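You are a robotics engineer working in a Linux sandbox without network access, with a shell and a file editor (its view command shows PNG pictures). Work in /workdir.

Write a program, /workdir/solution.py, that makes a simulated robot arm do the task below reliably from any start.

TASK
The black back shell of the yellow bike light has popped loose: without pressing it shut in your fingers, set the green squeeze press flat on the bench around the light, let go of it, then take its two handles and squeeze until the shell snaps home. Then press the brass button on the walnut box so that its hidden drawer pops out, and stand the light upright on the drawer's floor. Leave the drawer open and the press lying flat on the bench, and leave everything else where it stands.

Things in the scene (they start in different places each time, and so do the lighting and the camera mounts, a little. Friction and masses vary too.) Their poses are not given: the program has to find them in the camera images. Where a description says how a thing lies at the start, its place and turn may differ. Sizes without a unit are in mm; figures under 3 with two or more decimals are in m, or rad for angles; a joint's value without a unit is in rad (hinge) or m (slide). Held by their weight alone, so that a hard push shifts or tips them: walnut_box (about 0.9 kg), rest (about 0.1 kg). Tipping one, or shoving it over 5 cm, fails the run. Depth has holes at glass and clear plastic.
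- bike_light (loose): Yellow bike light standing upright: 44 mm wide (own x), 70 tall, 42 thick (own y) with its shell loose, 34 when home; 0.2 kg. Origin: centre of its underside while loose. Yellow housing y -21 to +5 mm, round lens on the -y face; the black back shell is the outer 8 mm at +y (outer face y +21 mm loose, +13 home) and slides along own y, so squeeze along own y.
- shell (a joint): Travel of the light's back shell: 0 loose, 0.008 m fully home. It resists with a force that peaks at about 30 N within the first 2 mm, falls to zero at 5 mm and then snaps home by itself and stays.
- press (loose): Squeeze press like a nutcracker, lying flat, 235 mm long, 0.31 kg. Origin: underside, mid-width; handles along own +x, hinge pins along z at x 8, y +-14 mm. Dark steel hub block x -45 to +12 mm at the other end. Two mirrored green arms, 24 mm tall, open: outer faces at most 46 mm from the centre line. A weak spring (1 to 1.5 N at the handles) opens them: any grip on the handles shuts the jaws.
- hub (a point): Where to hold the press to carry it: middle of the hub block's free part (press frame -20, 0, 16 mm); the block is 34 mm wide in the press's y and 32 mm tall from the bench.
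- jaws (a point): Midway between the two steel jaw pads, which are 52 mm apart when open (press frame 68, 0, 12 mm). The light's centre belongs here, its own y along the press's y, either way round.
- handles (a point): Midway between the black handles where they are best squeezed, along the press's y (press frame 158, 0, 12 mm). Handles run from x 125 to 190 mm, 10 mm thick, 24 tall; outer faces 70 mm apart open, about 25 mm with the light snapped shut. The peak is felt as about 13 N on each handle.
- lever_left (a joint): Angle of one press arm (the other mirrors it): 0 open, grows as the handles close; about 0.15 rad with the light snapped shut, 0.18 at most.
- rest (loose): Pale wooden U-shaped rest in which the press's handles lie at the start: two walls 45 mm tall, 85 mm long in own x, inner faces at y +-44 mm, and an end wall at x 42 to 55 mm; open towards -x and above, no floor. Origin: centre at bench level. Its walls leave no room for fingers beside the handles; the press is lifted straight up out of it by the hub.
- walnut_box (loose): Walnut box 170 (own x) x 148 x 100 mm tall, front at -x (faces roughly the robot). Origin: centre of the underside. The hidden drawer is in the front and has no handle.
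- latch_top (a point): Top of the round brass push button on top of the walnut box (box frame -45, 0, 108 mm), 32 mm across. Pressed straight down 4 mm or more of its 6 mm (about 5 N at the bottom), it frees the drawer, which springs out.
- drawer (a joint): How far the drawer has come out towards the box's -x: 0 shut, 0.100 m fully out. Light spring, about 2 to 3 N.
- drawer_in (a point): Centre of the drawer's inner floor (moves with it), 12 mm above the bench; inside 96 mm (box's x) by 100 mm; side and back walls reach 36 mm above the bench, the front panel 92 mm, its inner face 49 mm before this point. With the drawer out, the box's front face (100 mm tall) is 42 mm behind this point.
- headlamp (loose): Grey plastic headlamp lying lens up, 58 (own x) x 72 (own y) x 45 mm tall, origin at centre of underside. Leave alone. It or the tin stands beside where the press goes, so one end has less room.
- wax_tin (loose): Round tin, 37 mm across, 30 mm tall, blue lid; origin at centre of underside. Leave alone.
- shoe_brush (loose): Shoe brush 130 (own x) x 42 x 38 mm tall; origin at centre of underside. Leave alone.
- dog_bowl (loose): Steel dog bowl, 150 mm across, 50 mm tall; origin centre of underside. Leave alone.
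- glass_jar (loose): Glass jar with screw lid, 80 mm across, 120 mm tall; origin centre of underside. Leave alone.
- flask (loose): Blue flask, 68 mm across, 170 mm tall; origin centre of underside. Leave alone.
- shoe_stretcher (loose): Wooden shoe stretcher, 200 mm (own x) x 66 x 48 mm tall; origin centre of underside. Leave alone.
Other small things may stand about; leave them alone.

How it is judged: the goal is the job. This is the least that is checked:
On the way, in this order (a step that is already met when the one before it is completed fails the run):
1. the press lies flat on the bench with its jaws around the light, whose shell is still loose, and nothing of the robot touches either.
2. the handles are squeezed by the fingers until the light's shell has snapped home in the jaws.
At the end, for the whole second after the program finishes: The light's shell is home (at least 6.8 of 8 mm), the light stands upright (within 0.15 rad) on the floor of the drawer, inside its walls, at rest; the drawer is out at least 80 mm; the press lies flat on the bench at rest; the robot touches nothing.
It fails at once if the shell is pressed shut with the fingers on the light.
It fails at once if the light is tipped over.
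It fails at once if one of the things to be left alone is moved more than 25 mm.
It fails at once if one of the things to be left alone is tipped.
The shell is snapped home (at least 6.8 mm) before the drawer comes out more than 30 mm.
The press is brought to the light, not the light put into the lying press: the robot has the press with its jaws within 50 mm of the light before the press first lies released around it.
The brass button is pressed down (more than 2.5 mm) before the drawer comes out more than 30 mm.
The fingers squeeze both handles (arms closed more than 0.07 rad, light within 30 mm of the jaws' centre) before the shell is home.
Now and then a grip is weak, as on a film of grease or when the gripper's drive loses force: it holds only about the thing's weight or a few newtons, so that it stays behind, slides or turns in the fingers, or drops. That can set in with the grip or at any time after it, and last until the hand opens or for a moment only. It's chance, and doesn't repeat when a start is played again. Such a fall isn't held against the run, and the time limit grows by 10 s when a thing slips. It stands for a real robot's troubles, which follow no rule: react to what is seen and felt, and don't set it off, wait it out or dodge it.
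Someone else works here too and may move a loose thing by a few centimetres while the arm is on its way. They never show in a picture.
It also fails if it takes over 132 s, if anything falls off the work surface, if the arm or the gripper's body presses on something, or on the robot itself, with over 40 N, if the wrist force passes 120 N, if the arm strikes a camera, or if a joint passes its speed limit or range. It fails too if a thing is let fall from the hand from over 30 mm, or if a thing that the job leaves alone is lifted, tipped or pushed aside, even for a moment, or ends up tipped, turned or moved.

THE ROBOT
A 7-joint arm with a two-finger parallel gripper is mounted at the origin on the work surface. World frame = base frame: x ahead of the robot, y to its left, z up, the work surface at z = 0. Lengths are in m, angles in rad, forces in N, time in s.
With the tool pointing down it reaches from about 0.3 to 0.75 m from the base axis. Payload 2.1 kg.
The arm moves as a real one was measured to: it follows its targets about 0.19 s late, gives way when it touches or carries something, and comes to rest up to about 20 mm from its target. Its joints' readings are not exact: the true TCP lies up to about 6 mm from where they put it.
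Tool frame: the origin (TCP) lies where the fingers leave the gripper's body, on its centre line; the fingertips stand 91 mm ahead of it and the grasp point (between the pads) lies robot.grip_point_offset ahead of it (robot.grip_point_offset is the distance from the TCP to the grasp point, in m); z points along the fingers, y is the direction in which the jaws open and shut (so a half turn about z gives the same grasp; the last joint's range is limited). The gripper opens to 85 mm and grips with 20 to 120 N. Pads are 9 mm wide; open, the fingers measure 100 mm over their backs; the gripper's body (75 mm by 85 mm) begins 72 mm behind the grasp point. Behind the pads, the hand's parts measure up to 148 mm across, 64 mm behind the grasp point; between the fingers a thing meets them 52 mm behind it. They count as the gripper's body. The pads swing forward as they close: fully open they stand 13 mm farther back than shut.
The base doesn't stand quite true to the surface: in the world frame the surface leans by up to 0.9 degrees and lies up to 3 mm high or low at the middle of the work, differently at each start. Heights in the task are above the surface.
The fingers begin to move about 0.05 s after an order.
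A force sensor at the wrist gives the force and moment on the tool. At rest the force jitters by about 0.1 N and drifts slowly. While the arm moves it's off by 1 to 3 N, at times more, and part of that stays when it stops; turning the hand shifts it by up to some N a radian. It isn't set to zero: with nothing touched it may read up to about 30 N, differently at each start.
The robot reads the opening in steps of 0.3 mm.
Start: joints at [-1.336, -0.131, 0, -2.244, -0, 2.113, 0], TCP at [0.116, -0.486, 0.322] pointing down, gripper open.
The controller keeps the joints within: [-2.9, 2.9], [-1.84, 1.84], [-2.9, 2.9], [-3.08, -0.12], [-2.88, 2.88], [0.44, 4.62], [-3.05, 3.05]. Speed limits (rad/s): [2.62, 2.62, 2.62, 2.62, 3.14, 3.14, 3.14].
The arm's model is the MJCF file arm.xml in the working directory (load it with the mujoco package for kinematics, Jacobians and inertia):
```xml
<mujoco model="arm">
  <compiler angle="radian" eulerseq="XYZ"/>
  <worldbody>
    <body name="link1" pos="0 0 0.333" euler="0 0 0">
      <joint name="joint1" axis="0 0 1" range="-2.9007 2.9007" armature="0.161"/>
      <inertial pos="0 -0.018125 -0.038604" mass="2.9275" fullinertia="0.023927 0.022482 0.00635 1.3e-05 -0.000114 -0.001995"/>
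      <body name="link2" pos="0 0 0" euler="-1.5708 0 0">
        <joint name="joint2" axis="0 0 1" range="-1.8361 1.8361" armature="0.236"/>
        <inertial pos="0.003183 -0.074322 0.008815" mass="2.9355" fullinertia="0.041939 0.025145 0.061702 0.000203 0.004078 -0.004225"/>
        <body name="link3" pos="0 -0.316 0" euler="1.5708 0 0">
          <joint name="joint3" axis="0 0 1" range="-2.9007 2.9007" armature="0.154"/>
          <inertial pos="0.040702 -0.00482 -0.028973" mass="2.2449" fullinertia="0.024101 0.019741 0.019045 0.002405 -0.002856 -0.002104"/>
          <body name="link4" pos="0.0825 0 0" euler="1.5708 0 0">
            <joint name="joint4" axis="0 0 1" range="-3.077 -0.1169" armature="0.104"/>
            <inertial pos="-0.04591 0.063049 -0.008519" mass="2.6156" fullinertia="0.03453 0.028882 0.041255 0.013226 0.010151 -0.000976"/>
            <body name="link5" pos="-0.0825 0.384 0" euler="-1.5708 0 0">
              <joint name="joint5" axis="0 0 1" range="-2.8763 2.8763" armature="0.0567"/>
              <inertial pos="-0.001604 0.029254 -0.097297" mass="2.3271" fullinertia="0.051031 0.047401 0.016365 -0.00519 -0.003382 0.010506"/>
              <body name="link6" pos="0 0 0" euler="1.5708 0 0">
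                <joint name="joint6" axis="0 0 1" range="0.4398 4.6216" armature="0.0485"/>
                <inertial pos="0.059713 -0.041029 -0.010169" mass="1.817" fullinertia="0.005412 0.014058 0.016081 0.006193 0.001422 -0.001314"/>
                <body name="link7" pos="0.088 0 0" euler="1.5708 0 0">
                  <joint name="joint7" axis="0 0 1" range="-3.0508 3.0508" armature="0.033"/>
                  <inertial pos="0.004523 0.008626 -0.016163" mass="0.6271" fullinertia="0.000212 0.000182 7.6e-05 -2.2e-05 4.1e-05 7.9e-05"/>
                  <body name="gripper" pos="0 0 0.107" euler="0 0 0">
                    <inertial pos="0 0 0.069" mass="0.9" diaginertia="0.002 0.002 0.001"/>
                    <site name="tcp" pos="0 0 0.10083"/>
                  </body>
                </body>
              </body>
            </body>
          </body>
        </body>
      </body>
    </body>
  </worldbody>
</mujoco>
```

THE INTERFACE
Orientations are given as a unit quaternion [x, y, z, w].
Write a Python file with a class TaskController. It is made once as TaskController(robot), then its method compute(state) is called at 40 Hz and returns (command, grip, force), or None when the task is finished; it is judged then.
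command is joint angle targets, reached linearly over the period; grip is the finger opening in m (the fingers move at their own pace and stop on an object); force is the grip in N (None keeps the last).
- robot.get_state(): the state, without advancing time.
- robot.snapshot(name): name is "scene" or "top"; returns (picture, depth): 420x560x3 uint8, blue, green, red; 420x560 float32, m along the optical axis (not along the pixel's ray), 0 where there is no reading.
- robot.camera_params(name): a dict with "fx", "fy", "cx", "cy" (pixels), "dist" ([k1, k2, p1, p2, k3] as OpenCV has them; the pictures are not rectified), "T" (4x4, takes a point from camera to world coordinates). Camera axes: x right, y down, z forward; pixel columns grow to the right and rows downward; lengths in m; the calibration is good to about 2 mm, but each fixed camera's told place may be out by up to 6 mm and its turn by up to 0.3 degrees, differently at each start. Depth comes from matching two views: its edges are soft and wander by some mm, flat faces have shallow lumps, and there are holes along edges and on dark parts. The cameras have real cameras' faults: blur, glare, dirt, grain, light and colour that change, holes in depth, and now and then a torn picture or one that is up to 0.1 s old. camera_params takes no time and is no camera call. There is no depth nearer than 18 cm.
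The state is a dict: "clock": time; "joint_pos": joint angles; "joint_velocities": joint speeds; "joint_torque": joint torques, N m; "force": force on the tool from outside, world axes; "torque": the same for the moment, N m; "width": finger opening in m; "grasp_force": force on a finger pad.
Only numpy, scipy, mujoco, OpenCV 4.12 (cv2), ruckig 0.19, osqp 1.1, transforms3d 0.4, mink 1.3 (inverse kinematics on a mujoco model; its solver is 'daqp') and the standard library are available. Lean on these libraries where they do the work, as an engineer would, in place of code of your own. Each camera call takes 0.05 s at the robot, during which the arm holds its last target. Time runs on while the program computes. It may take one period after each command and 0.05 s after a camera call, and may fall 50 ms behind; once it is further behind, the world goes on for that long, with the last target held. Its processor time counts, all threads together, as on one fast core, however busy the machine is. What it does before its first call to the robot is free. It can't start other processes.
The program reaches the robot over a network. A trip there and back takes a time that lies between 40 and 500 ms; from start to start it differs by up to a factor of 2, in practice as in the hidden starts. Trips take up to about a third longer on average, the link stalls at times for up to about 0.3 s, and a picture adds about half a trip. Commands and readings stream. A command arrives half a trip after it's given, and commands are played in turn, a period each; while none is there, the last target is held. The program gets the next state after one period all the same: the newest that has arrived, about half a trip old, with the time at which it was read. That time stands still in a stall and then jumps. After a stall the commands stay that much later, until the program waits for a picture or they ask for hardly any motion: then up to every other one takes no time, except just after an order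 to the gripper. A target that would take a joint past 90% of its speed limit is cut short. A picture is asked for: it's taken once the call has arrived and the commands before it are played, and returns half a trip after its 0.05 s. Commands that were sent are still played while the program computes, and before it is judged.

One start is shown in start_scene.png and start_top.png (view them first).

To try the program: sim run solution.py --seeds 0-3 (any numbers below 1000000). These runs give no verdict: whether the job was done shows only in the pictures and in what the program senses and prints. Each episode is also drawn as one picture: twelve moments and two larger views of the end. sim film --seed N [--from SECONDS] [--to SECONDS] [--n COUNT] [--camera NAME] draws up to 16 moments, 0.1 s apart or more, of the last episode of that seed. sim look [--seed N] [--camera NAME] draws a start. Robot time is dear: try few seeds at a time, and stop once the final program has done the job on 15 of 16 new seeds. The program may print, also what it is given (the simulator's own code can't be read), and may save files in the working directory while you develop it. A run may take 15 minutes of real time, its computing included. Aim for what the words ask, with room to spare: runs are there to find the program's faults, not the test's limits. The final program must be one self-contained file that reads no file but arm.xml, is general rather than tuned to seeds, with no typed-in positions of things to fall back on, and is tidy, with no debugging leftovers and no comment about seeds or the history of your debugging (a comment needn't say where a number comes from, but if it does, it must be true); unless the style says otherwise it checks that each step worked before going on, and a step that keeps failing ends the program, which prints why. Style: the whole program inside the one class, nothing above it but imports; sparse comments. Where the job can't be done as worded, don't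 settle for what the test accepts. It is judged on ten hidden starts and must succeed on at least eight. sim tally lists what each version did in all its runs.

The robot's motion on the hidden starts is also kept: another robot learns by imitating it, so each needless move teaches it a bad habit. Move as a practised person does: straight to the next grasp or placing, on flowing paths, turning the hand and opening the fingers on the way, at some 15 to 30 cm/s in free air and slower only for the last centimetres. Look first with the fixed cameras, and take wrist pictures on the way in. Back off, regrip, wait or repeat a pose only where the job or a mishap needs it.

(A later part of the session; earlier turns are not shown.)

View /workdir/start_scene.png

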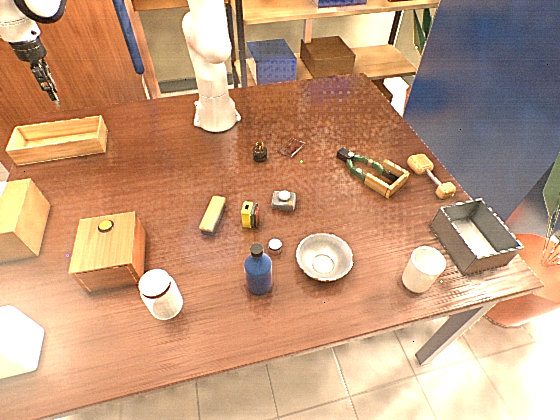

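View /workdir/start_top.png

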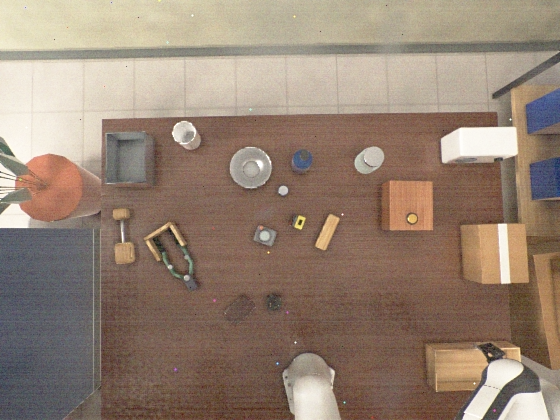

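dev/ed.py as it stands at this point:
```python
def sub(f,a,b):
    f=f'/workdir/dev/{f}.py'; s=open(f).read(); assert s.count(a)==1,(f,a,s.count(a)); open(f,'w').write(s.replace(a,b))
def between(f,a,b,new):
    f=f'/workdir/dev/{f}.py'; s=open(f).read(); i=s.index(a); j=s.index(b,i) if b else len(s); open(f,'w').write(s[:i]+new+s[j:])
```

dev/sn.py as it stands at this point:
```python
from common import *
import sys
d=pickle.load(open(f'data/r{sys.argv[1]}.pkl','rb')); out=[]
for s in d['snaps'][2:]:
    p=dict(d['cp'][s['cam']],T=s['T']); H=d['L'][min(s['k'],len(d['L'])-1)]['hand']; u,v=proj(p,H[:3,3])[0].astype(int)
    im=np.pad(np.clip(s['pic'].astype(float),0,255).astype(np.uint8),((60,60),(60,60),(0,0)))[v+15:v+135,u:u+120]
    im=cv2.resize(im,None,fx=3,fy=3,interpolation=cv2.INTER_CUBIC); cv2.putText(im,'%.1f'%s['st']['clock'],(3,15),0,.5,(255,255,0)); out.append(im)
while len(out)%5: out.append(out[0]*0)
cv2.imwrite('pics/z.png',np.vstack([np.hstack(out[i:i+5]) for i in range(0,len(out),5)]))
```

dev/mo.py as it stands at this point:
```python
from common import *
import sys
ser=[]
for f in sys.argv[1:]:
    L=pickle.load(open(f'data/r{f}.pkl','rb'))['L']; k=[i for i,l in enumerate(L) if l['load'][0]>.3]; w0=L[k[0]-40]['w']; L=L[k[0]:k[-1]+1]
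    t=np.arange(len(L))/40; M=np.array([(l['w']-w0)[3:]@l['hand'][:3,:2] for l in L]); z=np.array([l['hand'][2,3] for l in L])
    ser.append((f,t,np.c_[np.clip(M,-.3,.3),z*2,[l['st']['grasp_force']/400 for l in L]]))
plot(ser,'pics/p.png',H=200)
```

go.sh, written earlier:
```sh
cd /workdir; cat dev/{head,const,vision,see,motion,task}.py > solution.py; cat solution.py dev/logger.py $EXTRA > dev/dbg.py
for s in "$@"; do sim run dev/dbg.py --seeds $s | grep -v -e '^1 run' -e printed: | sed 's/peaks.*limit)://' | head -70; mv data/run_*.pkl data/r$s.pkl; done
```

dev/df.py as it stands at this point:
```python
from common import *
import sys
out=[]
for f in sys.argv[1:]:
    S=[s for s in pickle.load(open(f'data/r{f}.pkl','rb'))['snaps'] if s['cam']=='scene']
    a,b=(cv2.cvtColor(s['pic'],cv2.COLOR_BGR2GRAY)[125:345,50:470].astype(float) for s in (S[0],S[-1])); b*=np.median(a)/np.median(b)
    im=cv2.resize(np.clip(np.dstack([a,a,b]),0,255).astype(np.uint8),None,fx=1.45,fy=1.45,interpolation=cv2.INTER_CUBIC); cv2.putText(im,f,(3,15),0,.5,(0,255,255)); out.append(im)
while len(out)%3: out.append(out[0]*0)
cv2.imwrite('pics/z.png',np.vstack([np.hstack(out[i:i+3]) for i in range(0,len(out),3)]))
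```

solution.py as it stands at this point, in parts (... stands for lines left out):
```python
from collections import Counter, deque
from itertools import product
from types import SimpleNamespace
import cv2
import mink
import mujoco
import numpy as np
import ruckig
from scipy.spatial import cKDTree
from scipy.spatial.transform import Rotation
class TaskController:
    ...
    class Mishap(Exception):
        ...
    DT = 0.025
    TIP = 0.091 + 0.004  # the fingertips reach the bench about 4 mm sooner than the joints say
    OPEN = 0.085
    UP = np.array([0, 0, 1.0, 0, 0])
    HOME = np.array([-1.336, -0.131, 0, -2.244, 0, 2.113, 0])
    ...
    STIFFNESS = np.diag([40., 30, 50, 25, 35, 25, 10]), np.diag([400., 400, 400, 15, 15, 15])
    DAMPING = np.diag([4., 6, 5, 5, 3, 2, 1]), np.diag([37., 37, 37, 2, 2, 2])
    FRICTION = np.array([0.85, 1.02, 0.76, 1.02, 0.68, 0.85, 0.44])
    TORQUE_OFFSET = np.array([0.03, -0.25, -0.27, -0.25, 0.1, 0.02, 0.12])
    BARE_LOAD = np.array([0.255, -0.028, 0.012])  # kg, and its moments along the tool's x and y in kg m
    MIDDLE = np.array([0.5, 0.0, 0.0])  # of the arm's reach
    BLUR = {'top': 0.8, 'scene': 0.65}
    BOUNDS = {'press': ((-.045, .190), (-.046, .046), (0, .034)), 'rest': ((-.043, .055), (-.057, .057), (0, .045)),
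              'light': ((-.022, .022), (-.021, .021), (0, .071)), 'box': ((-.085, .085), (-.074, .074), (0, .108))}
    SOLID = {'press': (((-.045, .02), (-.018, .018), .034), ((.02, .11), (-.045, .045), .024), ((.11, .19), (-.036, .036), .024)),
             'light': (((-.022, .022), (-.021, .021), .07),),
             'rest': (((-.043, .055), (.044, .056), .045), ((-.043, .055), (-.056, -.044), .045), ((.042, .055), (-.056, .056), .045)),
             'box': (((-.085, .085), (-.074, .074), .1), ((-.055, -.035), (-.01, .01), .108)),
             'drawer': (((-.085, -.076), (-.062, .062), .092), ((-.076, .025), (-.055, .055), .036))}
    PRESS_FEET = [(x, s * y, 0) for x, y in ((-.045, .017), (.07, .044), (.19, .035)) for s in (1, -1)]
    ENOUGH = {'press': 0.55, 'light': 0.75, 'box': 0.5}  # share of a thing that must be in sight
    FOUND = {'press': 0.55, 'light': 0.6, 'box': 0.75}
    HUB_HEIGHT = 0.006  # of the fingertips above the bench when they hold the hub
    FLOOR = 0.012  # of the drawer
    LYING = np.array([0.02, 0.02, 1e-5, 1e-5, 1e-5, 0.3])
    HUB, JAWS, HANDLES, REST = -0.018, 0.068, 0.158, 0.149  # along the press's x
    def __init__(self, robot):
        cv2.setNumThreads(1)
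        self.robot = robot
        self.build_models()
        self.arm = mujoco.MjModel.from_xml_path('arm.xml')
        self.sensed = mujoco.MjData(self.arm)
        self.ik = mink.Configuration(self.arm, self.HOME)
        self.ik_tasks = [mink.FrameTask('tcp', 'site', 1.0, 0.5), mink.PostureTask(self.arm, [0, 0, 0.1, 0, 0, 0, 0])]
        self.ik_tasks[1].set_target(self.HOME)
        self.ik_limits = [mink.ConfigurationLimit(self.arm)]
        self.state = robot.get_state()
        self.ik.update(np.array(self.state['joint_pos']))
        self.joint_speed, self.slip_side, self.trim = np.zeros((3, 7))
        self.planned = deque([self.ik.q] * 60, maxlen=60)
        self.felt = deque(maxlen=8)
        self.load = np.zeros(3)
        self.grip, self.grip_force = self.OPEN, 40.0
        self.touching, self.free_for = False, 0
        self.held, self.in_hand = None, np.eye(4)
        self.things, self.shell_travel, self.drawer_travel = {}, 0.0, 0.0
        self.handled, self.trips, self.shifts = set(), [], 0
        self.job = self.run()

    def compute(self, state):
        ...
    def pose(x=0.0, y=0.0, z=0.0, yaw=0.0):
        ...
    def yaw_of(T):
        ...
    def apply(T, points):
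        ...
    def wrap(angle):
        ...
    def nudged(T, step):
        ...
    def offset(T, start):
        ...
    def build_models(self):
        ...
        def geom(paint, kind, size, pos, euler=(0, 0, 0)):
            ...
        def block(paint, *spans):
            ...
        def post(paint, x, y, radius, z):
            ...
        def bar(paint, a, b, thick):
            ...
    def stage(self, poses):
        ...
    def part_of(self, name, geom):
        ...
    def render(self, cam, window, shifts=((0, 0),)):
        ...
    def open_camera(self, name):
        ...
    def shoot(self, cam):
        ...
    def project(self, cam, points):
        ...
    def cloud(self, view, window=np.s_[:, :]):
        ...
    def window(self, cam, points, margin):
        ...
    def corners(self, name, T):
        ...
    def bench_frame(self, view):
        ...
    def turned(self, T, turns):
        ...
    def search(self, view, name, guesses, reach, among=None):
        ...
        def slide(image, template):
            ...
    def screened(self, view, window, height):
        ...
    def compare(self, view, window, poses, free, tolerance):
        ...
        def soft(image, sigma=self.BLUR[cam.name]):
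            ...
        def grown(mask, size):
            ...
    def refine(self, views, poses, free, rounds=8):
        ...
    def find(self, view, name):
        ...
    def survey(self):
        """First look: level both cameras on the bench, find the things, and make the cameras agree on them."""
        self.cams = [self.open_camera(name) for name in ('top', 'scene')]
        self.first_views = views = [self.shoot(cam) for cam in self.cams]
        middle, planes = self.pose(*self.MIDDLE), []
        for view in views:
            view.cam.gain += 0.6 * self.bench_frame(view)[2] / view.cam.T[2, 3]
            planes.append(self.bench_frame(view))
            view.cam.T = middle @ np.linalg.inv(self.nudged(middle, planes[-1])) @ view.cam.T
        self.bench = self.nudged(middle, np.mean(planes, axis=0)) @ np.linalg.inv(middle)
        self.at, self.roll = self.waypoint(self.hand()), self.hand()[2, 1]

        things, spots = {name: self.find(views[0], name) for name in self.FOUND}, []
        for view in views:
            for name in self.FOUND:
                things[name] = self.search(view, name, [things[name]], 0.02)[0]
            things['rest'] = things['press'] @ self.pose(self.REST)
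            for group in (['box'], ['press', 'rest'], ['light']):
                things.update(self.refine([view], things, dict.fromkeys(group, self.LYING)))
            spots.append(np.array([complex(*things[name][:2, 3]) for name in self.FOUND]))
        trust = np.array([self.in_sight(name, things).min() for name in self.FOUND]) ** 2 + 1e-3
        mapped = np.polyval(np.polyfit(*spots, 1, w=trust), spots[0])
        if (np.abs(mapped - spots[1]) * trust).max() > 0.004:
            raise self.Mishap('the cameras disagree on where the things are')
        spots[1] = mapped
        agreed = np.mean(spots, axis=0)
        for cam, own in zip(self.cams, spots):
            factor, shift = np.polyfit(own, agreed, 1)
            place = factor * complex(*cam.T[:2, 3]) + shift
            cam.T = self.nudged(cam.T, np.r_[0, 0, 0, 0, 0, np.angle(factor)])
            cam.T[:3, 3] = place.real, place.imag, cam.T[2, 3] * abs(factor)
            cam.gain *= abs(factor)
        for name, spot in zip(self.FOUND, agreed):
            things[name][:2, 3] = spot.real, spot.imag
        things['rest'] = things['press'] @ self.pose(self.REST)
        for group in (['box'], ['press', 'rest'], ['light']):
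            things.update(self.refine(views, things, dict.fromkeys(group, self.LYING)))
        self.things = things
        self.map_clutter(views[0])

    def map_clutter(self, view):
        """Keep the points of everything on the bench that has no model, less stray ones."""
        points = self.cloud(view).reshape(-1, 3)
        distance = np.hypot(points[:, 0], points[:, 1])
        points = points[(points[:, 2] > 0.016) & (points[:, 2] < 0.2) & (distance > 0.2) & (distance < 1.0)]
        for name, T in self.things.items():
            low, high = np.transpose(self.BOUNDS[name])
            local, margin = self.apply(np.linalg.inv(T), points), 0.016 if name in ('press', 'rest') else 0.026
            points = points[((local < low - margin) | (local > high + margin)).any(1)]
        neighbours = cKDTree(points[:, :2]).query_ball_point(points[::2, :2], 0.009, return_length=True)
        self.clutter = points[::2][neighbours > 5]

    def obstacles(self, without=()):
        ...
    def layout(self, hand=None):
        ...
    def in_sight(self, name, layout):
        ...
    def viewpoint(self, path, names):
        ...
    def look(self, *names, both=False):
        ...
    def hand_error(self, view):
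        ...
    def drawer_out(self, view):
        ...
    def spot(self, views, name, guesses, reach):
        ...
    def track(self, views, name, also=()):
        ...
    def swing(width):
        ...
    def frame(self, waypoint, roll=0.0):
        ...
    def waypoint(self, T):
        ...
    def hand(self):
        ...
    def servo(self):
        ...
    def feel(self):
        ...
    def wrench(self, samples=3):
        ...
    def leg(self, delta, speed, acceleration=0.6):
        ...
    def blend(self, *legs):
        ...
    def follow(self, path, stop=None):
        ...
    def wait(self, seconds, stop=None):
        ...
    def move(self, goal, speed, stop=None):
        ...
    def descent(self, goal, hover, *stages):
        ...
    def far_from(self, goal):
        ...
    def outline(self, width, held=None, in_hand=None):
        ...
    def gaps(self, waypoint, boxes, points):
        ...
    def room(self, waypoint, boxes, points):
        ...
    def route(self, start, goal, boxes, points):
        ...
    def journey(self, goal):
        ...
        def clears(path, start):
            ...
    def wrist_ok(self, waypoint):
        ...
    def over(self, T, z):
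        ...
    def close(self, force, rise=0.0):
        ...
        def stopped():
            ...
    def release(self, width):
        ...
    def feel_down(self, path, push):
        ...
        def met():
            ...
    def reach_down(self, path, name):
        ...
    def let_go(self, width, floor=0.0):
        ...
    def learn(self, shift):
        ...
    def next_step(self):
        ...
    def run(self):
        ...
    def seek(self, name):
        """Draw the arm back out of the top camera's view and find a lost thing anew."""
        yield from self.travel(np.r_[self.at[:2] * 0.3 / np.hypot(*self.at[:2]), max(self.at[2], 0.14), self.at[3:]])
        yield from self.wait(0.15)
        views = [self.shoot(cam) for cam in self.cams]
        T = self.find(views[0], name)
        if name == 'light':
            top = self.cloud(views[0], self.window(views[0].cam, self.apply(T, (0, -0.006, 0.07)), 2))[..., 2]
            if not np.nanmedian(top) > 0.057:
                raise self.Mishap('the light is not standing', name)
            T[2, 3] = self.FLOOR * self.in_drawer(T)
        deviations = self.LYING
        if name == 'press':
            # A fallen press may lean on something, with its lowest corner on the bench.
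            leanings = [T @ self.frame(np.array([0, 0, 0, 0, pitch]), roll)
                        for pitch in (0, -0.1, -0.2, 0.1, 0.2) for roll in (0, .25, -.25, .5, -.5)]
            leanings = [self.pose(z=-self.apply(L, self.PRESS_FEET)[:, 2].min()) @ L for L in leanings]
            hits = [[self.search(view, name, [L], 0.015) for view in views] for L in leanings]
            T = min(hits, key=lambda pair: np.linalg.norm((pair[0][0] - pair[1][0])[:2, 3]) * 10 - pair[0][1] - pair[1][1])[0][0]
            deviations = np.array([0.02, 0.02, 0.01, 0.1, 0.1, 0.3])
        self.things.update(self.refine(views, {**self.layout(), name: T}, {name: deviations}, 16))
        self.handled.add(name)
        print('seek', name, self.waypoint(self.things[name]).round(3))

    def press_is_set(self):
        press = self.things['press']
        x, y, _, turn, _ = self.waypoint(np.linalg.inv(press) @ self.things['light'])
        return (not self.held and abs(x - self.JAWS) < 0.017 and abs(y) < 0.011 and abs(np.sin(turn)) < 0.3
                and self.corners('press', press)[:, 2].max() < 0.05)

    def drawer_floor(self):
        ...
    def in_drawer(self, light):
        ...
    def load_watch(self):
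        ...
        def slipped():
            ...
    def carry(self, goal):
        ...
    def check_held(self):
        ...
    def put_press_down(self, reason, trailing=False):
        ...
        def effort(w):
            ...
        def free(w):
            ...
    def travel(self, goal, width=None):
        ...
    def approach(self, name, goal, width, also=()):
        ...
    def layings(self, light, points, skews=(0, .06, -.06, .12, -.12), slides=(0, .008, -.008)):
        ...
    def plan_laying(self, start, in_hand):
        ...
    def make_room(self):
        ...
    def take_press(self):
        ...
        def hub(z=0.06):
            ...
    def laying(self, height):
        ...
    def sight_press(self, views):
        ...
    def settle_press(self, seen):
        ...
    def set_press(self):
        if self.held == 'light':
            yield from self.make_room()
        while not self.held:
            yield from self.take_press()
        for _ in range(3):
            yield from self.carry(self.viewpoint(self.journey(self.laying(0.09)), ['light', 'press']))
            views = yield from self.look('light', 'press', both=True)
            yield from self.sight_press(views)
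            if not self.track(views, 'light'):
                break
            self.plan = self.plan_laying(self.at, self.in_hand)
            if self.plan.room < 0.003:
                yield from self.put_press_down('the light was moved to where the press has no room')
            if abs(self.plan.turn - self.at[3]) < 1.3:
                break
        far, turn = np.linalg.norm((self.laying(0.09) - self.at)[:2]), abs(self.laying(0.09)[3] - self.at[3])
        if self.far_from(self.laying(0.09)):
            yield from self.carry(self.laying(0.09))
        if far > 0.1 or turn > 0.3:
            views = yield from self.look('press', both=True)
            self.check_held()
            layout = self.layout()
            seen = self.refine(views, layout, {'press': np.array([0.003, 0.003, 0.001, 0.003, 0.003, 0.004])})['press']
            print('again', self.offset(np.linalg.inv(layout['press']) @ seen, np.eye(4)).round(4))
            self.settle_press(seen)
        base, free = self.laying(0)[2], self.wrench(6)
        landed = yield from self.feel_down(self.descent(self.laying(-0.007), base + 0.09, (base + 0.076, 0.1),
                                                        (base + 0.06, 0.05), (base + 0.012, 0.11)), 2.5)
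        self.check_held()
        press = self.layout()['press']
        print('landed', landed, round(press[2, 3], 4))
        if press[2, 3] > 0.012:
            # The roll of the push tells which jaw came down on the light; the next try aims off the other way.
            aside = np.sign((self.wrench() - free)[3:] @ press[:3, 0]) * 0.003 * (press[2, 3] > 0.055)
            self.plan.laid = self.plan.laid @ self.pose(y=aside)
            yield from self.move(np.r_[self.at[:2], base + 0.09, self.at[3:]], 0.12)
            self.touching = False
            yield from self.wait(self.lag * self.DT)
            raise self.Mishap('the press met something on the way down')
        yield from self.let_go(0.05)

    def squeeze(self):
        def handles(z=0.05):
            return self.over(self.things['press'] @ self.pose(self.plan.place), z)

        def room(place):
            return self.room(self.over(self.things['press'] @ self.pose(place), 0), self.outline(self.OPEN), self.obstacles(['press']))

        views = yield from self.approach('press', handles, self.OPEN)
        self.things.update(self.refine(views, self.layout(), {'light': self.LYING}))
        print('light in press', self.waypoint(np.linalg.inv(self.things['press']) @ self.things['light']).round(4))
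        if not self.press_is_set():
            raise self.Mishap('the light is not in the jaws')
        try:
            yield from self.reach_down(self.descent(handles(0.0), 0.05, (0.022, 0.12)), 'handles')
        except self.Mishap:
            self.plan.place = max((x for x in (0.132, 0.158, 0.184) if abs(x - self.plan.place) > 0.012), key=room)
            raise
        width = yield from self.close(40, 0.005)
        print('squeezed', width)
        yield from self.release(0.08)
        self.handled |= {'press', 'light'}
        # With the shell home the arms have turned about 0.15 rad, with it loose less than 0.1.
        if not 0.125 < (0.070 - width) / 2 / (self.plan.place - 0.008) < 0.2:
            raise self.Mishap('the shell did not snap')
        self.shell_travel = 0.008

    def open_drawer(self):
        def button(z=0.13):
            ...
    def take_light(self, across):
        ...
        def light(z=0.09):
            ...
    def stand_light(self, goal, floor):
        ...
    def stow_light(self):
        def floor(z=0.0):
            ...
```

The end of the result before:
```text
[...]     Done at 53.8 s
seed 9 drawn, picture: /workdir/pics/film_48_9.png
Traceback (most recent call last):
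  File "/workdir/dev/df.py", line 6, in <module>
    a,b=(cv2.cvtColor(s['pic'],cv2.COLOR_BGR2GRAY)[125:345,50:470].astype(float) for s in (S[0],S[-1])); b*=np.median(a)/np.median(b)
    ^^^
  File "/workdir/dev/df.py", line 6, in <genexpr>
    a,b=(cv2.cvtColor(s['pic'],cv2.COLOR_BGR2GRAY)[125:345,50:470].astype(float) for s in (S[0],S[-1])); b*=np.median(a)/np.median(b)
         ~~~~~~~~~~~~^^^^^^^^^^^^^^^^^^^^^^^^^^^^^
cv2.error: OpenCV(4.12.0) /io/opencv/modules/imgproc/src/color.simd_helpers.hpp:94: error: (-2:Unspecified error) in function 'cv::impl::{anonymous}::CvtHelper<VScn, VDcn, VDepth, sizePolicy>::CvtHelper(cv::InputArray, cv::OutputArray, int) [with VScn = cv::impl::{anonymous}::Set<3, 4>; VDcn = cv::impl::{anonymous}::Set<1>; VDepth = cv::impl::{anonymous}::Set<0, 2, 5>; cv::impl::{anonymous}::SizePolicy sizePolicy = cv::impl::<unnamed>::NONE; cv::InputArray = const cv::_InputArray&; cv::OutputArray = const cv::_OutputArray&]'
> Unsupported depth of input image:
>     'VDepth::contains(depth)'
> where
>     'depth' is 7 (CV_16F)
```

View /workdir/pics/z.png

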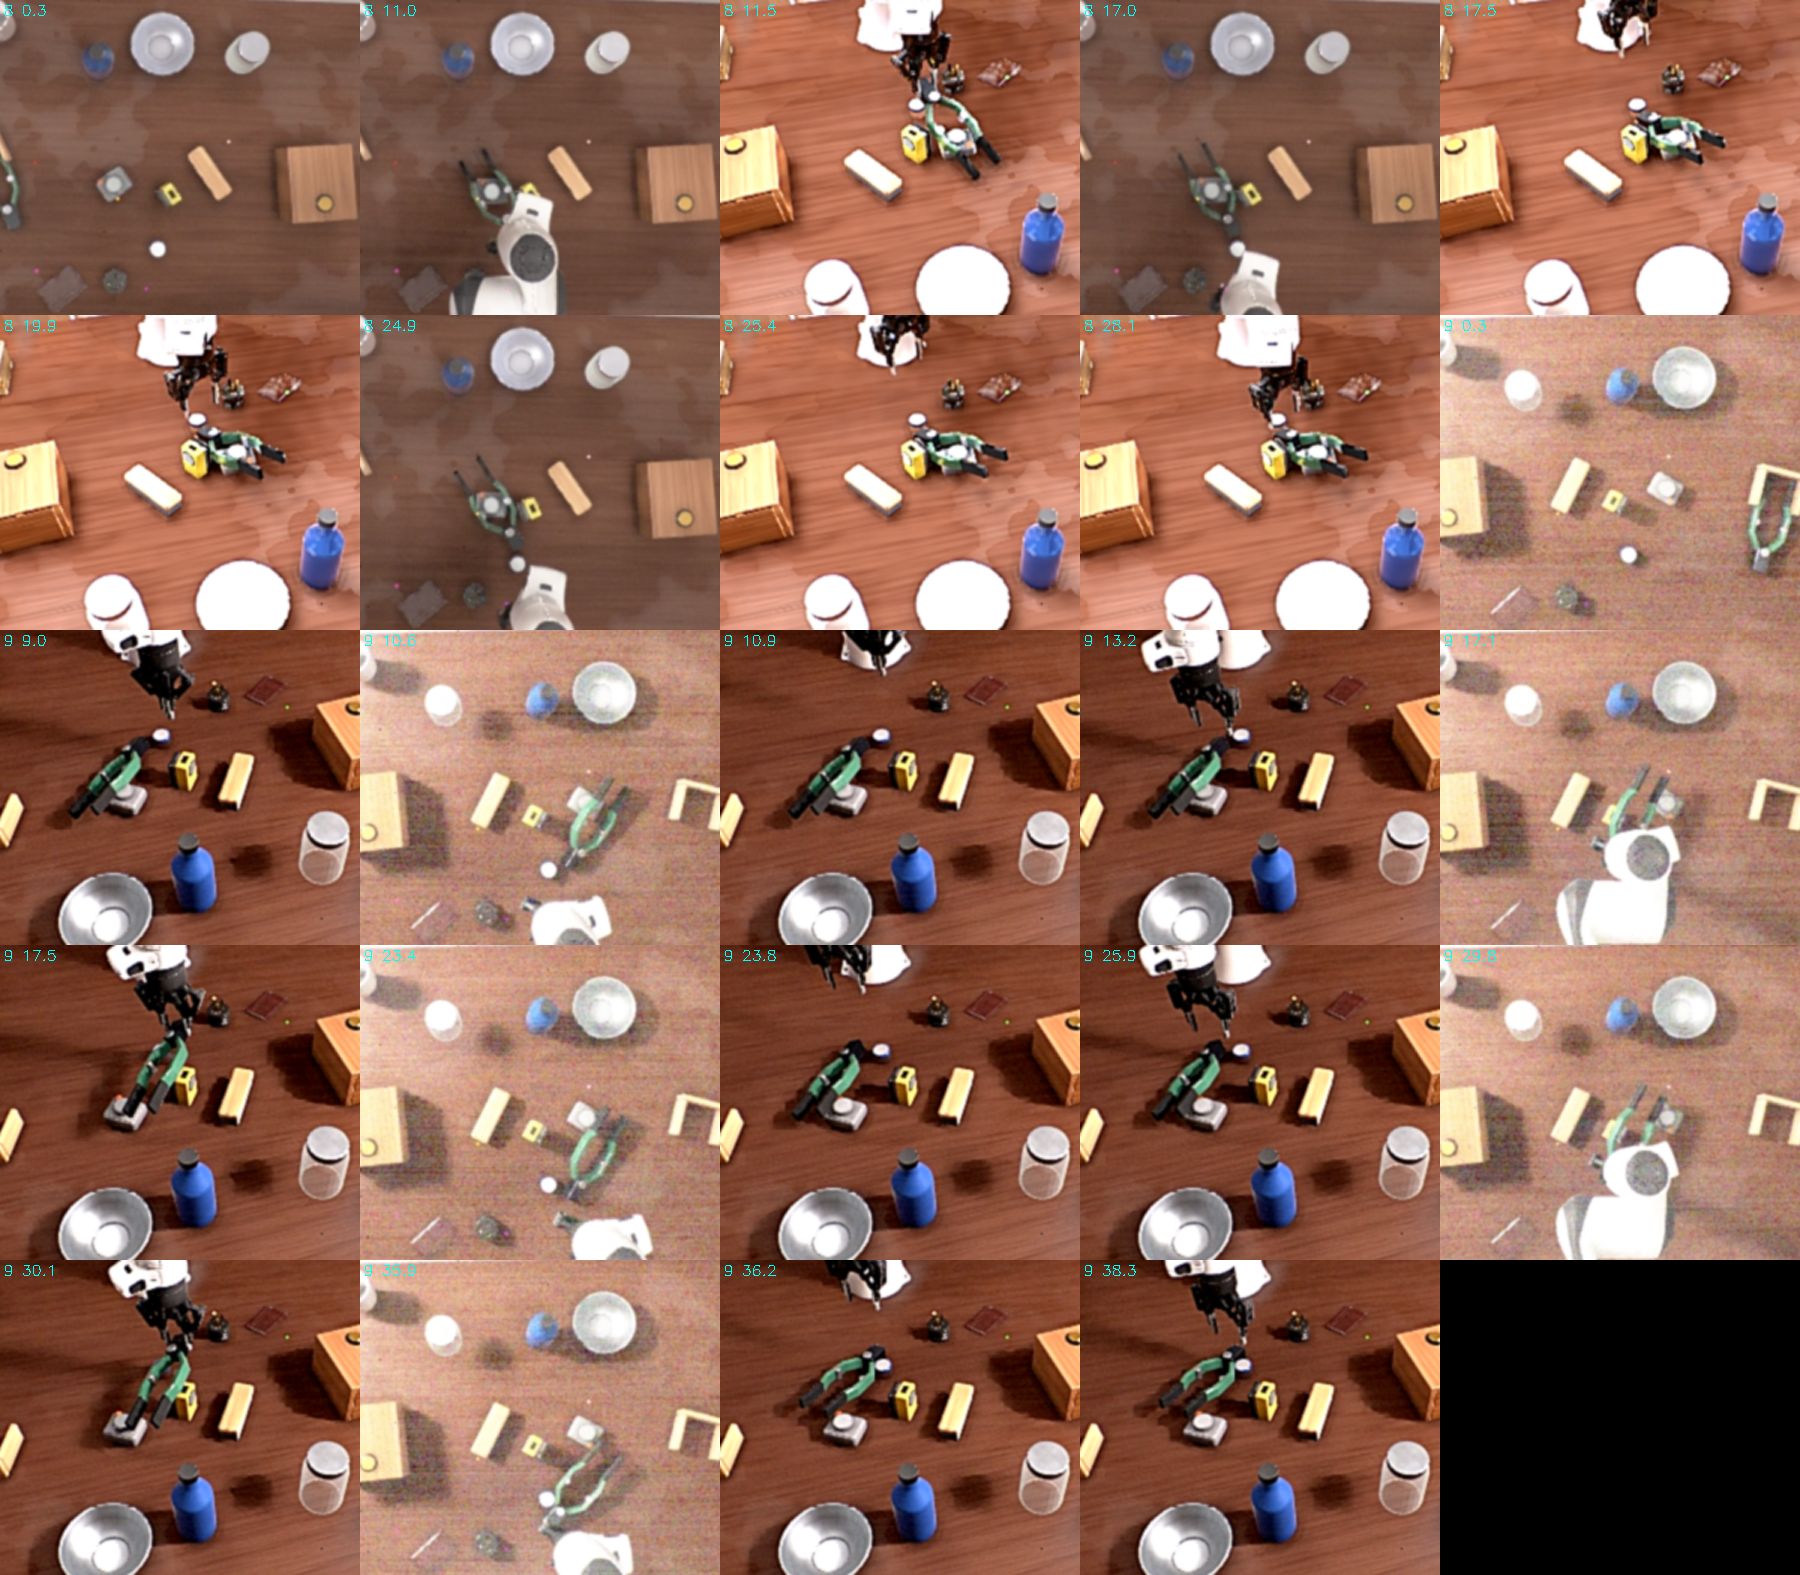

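```bash
cd /workdir/dev; export OMP_NUM_THREADS=1 OPENBLAS_NUM_THREADS=1; python - <<'E'
from ed import *
between('see',"    def map_clutter","            low, high","""    def map_clutter(self, view, ceiling):
        \"\"\"Map what stands on the bench and has no model; round anything above the ceiling the old map stands.\"\"\"
        points = self.cloud(view)
        high = cv2.dilate((points[..., 2] > ceiling).astype(np.uint8), np.ones((11, 11))) > 0
        u, v = np.clip(self.project(view.cam, self.clutter), 0, (559, 419)).astype(int).T
        kept, points = self.clutter[high[v, u]], points[~high]
        distance = np.hypot(points[:, 0], points[:, 1])
        points = points[(points[:, 2] > 0.016) & (distance > 0.2) & (distance < 1.0)]
        for name, T in self.layout().items():
            if name not in self.BOUNDS:
                continue
""")
sub('see',"""            low, high = np.transpose(self.BOUNDS[name])
""","""            lower, upper = np.transpose(self.BOUNDS[name])
""")
sub('see',"(local < low - margin) | (local > high + margin)","(local < lower - margin) | (local > upper + margin)")
sub('see',"self.clutter = points[::2][neighbours > 5]","self.clutter = np.vstack([kept, points[::2][neighbours > 5]])")
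sub('see',"self.map_clutter(views[0])","self.map_clutter(views[0], 0.2)")
sub('const',"        self.job =","        self.clutter = np.zeros((1, 3))\n        self.job =")
sub('task',"""        self.handled.add(name)
        print('seek'""","""        self.handled.add(name)
        if not self.shell_travel and (self.held or self.lies_flat(self.things['press'])):
            self.map_clutter(views[0], 0.11)
        print('seek'""")
sub('task',"""< 0.3
                and self.corners('press', press)[:, 2].max() < 0.05)
""","""< 0.3
                and self.lies_flat(press))

    def lies_flat(self, press):
        return self.apply(press, self.PRESS_FEET)[:, 2].max() < 0.012
""")
sub('task',"raise self.Mishap('the press met something on the way down')","""if aside:
                raise self.Mishap('a jaw came down on the light')
            raise self.Mishap('the press met something on the way down', 'light')""")
sub('task',"max(self.at[2], 0.14)","max(self.at[2], 0.15)")
sub('task',"""        except self.Mishap:
            self.plan.place = max((x for x in (0.132, 0.158, 0.184) if abs(x - self.plan.place) > 0.012), key=room)
            raise
""","""        except self.Mishap:
            self.plan.place = max((x for x in (0.132, 0.158, 0.184) if abs(x - self.plan.place) > 0.012), key=room)
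            raise
""")
sub('df',"cv2.cvtColor(s['pic'],","cv2.cvtColor(np.clip(s['pic'],0,255).astype(np.uint8),")
E
cd ..; python dev/df.py 8 9 0 2 4 6 10 11 12 13 7 3
```

View /workdir/pics/z.png

```bash
cd /workdir; bash dev/go.sh 20 21 22 23 24 25 | grep -v -e look -e 'track box False' -e width -e drawer -e drawn
```

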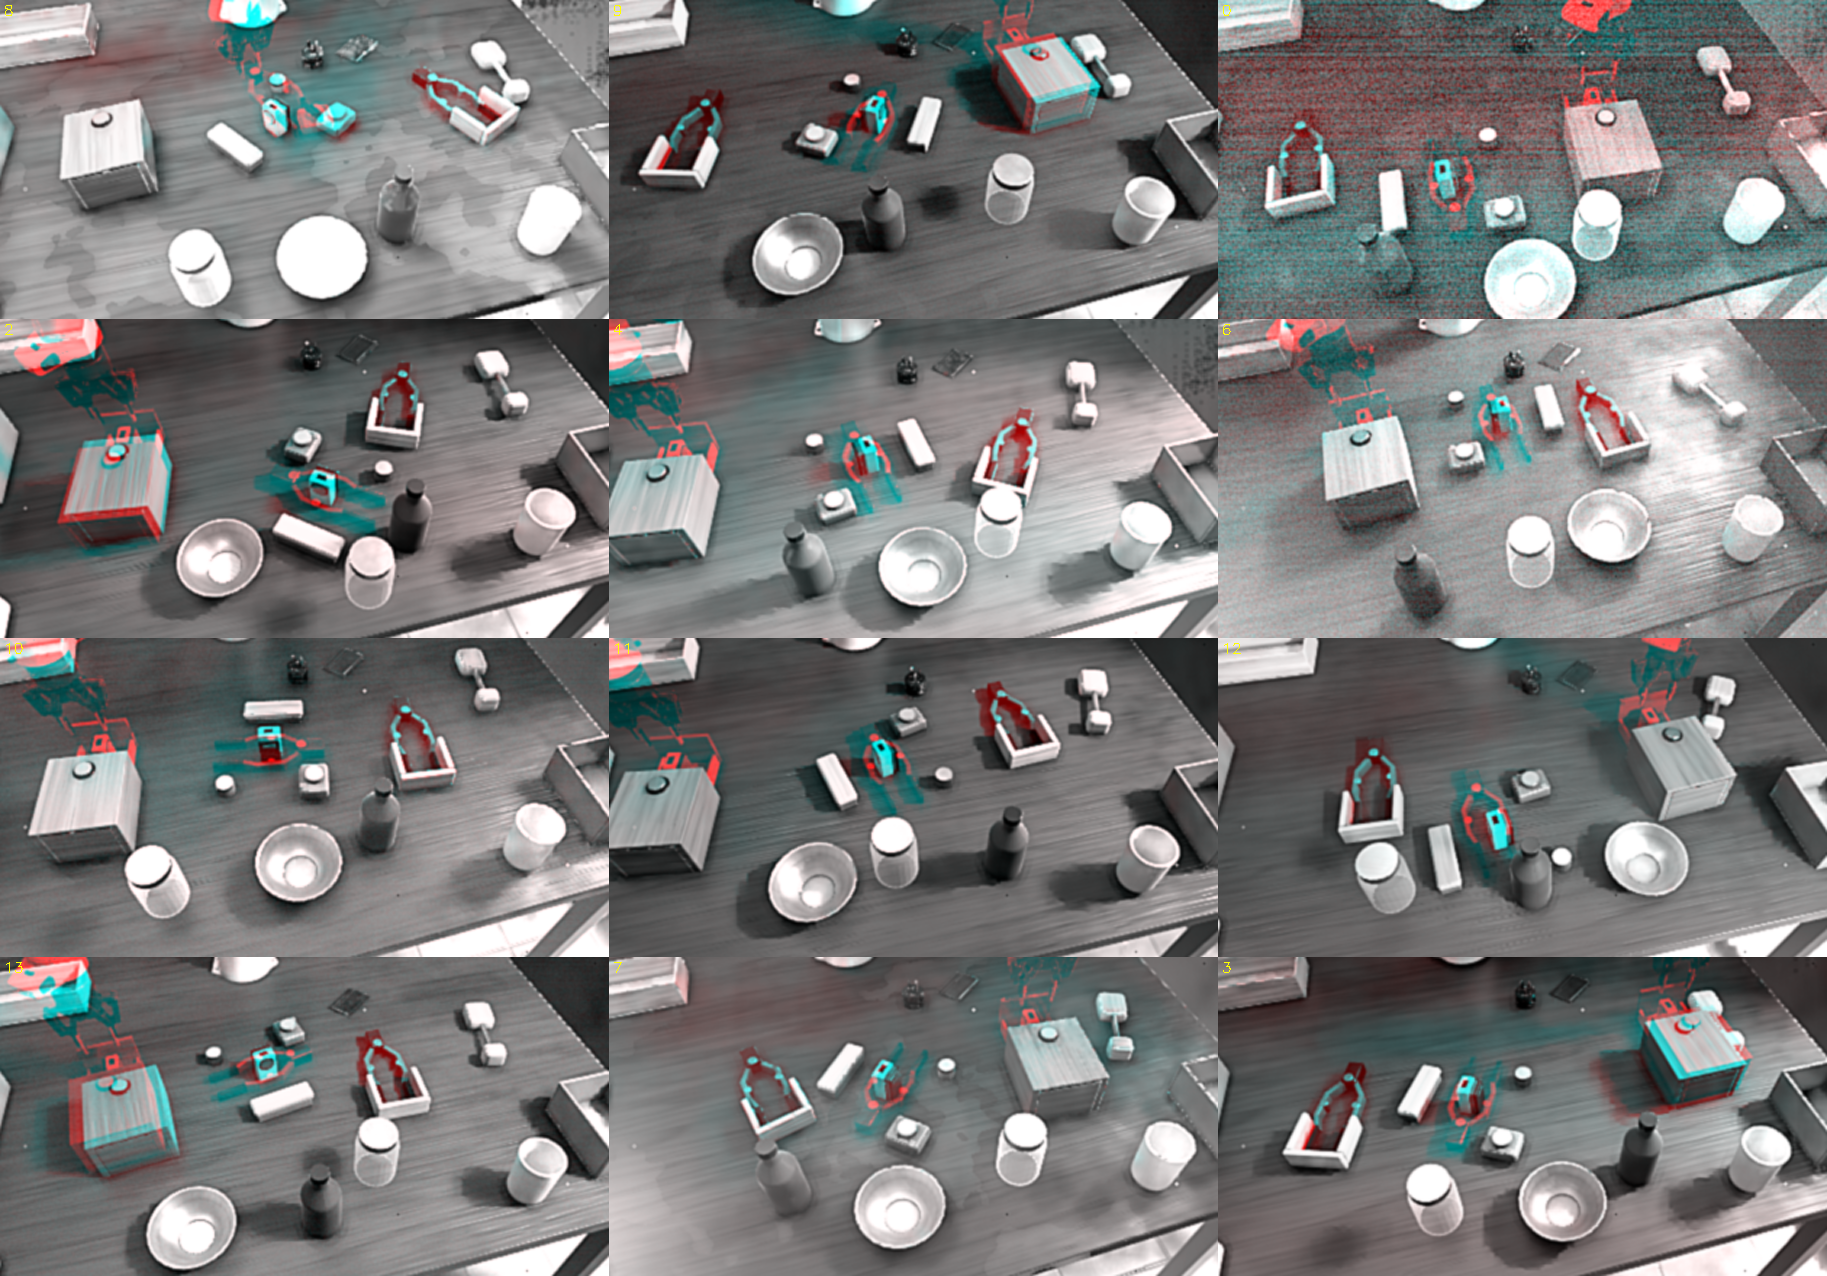

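```text
seed 20: ran (36.34 s, 1.88 s of it while the program computed)
   {'wrist_N': 12.27, 'joint_speed': 0.3}; upsets: ['walnut_box was moved 26 mm at 19.7 s']
    plan 0.13 room 0.0172 [ 0.068 -0.     0.     3.142 -0.   ] 0.158 flip 0 turn -0.25
    track press False 0.81 0.81 [-0.0002 -0.0002  0.0014]
    hand error -0.5 0.91289306 0.94
    held 0.82 0.8 [ 0.0011 -0.0027 -0.0006 -0.0098  0.0255 -0.0098] pitch 0.028
    track light False 0.91 0.91 [0.     0.0001 0.0176]
    landed True 0.0012
    track press True 0.78 0.78 [-0.0044 -0.0026 -0.0037]
    light in press [ 6.7400e-02  2.2000e-03 -0.0000e+00  3.1129e+00  0.0000e+00]
    squeezed 0.025678
    track box True 0.98 0.94 [-0.0214  0.0158 -0.0004]
    button True 0.1022
    track light True 0.95 0.95 [-0.001  -0.0073 -0.0265]
    landed True 0.0138
    final 0.79 [-0.001  -0.0033] 0.09490140714412955
    Done at 34.8 s
seed 21: ran (68.63 s, 3.78 s of it while the program computed)
   {'wrist_N': 13.4, 'joint_speed': 0.48}
    plan 1.95 room 0.0182 [ 0.068 -0.     0.     3.142 -0.   ] 0.158 flip 0 turn 2.87
    track press False 0.74 0.73 [ 0.     -0.     -0.0063]
    hand error 0.0 0.7006261 0.98
    held 0.81 0.81 [ 0.0133  0.0323 -0.0083 -0.0303  0.5371 -0.0285] pitch 0.537
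    put down [0. 0. 0. 0. 0.]
    16.9 s, set_press: the press turned in the fingers
    seek press [5.230e-01 1.790e-01 1.000e-03 2.069e+00 1.200e-02]
    plan 0.48 room 0.0216 [ 0.068 -0.     0.     3.142 -0.   ] 0.158 flip 0 turn 2.87
    track press True 0.67 0.67 [-0.0004 -0.0002 -0.0055]
    hand error -14.0 1.0 0.73
    held 0.83 0.83 [ 0.0108  0.0344 -0.0075 -0.0208  0.5733 -0.0216] pitch 0.584
    put down [-0.002  0.004  0.001 -0.034  0.   ]
    31.0 s, set_press: the press turned in the fingers
    plan 0.49 room 0.0216 [ 0.068 -0.     0.     3.142 -0.   ] 0.158 flip 0 turn 2.87
    track press True 0.68 0.66 [-0.0103 -0.004  -0.0472]
    hand error -14.0 0.0 0.73
    held 0.74 0.77 [ 0.0047  0.011  -0.001   0.0312  0.0111 -0.0391] pitch 0.010
    track light False 0.66 0.66 [ 0.0004  0.     -0.0045]
    again [-0.0006 -0.0045  0.0002  0.0006 -0.0005 -0.0031]
    landed True -0.0001
    track press True 0.73 0.73 [ 0.0034 -0.0003 -0.0126]
    light in press [ 7.220e-02  1.500e-03 -0.000e+00 -3.129e+00 -0.000e+00]
    squeezed 0.024637
    button True 0.1035
    track light True 0.77 0.77 [0.0015 0.0044 0.0232]
    landed True 0.0141
    final 0.69 [-0.0094  0.0057] 0.09565416149284424
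    Done at 67.0 s
seed 22: ran (34.88 s, 2.07 s of it while the program computed)
   {'wrist_N': 12.07, 'joint_speed': 0.42}
    plan 2.58 room 0.0131 [ 0.068  0.004  0.    -3.082 -0.   ] 0.173 flip 0 turn 0.38
    track press False 0.8 0.8 [ 0.0001 -0.0001  0.0076]
    hand error 5.5 0.92680705 0.98
    held 0.82 0.61 [ 0.0013  0.0005  0.0015  0.0137  0.0107 -0.0034] pitch 0.013
    track light False 0.87 0.87 [ 0.0002  0.0001 -0.0018]
    landed True 0.0009
    track press True 0.68 0.68 [-0.0022 -0.0009 -0.012 ]
    light in press [6.8700e-02 1.6000e-03 0.0000e+00 3.0948e+00 0.0000e+00]
    squeezed 0.023596
    button True 0.1008
    track light True 0.92 0.92 [ 0.0017 -0.0052  0.0085]
    landed True 0.0113
    final 0.58 [ 0.0043 -0.0016] 0.09601918939104033
    Done at 33.4 s
seed 23: ran (37.73 s, 1.95 s of it while the program computed)
   {'wrist_N': 13.63, 'joint_speed': 0.31}; upsets: ['walnut_box was moved 27 mm at 16.4 s']
    plan 1.87 room 0.0132 [ 0.068  0.004  0.    -3.082 -0.   ] 0.173 flip 0 turn -0.17
    track press False 0.76 0.76 [ 0.0004  0.0003 -0.0083]
    hand error -3.5 0.98195755 1.0
    held 0.74 0.77 [-0.0021  0.0049  0.0008 -0.0045  0.0097  0.0021] pitch 0.010
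    track light False 0.97 0.97 [0.0005 0.0001 0.0063]
    landed True 0.0011
    track press True 0.7 0.7 [-0.004  -0.002  -0.0015]
    light in press [6.8300e-02 1.9000e-03 0.0000e+00 3.0757e+00 0.0000e+00]
    squeezed 0.022555
    track box True 0.99 0.92 [0.0207 0.0163 0.0022]
    button True 0.1025
    track light True 0.96 0.96 [-0.0005 -0.0063  0.0036]
    landed True 0.0119
    final 0.83 [-0.0078 -0.0001] 0.09986711446145229
    Done at 36.2 s
seed 24: ran (37.05 s, 1.89 s of it while the program computed)
   {'wrist_N': 14.81, 'joint_speed': 0.34}; upsets: ['walnut_box was moved 35 mm at 19.8 s']
    plan 0.12 room 0.0196 [ 0.068 -0.     0.     3.142 -0.   ] 0.158 flip 0 turn 0.42
    track press False 0.84 0.84 [-0.     -0.0005  0.0124]
    hand error 9.0 0.9327737 0.99
    held 0.84 0.67 [-0.0004 -0.0005  0.0004  0.012   0.0022 -0.0084] pitch 0.003
    track light False 0.9 0.9 [-0.0005 -0.     -0.0176]
    landed True 0.0002
    track press True 0.69 0.69 [-0.0021 -0.0013  0.0001]
    light in press [ 6.8100e-02  1.3000e-03 -0.0000e+00 -3.1404e+00  0.0000e+00]
    squeezed 0.026719
    track box True 0.96 0.88 [-0.0306 -0.0147  0.0019]
    button True 0.1024
    track light True 0.95 0.95 [ 0.0024 -0.0051  0.0154]
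    landed True 0.0126
    final 0.78 [-0.0014 -0.0065] 0.09812921274232718
    Done at 35.5 s
seed 25: ran (37.33 s, 1.91 s of it while the program computed)
   {'wrist_N': 15.61, 'joint_speed': 0.31}
    plan 0.17 room 0.0167 [ 0.068 -0.     0.     3.142 -0.   ] 0.158 flip 0 turn 0.16
    track press False 0.76 0.76 [ 0.0007  0.0004 -0.0158]
    hand error -6.0 0.9059188 0.93
    held 0.8 0.76 [0.0012 0.0079 0.0022 0.0218 0.0057 0.0198] pitch 0.006
    track light False 0.75 0.75 [-0.0003  0.0002 -0.0072]
    landed True 0.0022
    track press True 0.67 0.67 [-0.0023 -0.0005 -0.0128]
    light in press [ 6.6200e-02  7.0000e-04  0.0000e+00 -3.0995e+00 -0.0000e+00]
    squeezed 0.026719
    button True 0.1048
    track light True 0.96 0.96 [ 0.0014 -0.0044  0.0008]
    landed True 0.011
    final 0.74 [0.0042 0.0003] 0.09837860605681116
    Done at 35.8 s
```

```bash
cd /workdir; python dev/sn.py 21; python dev/mo.py 21
```

View /workdir/pics/z.png

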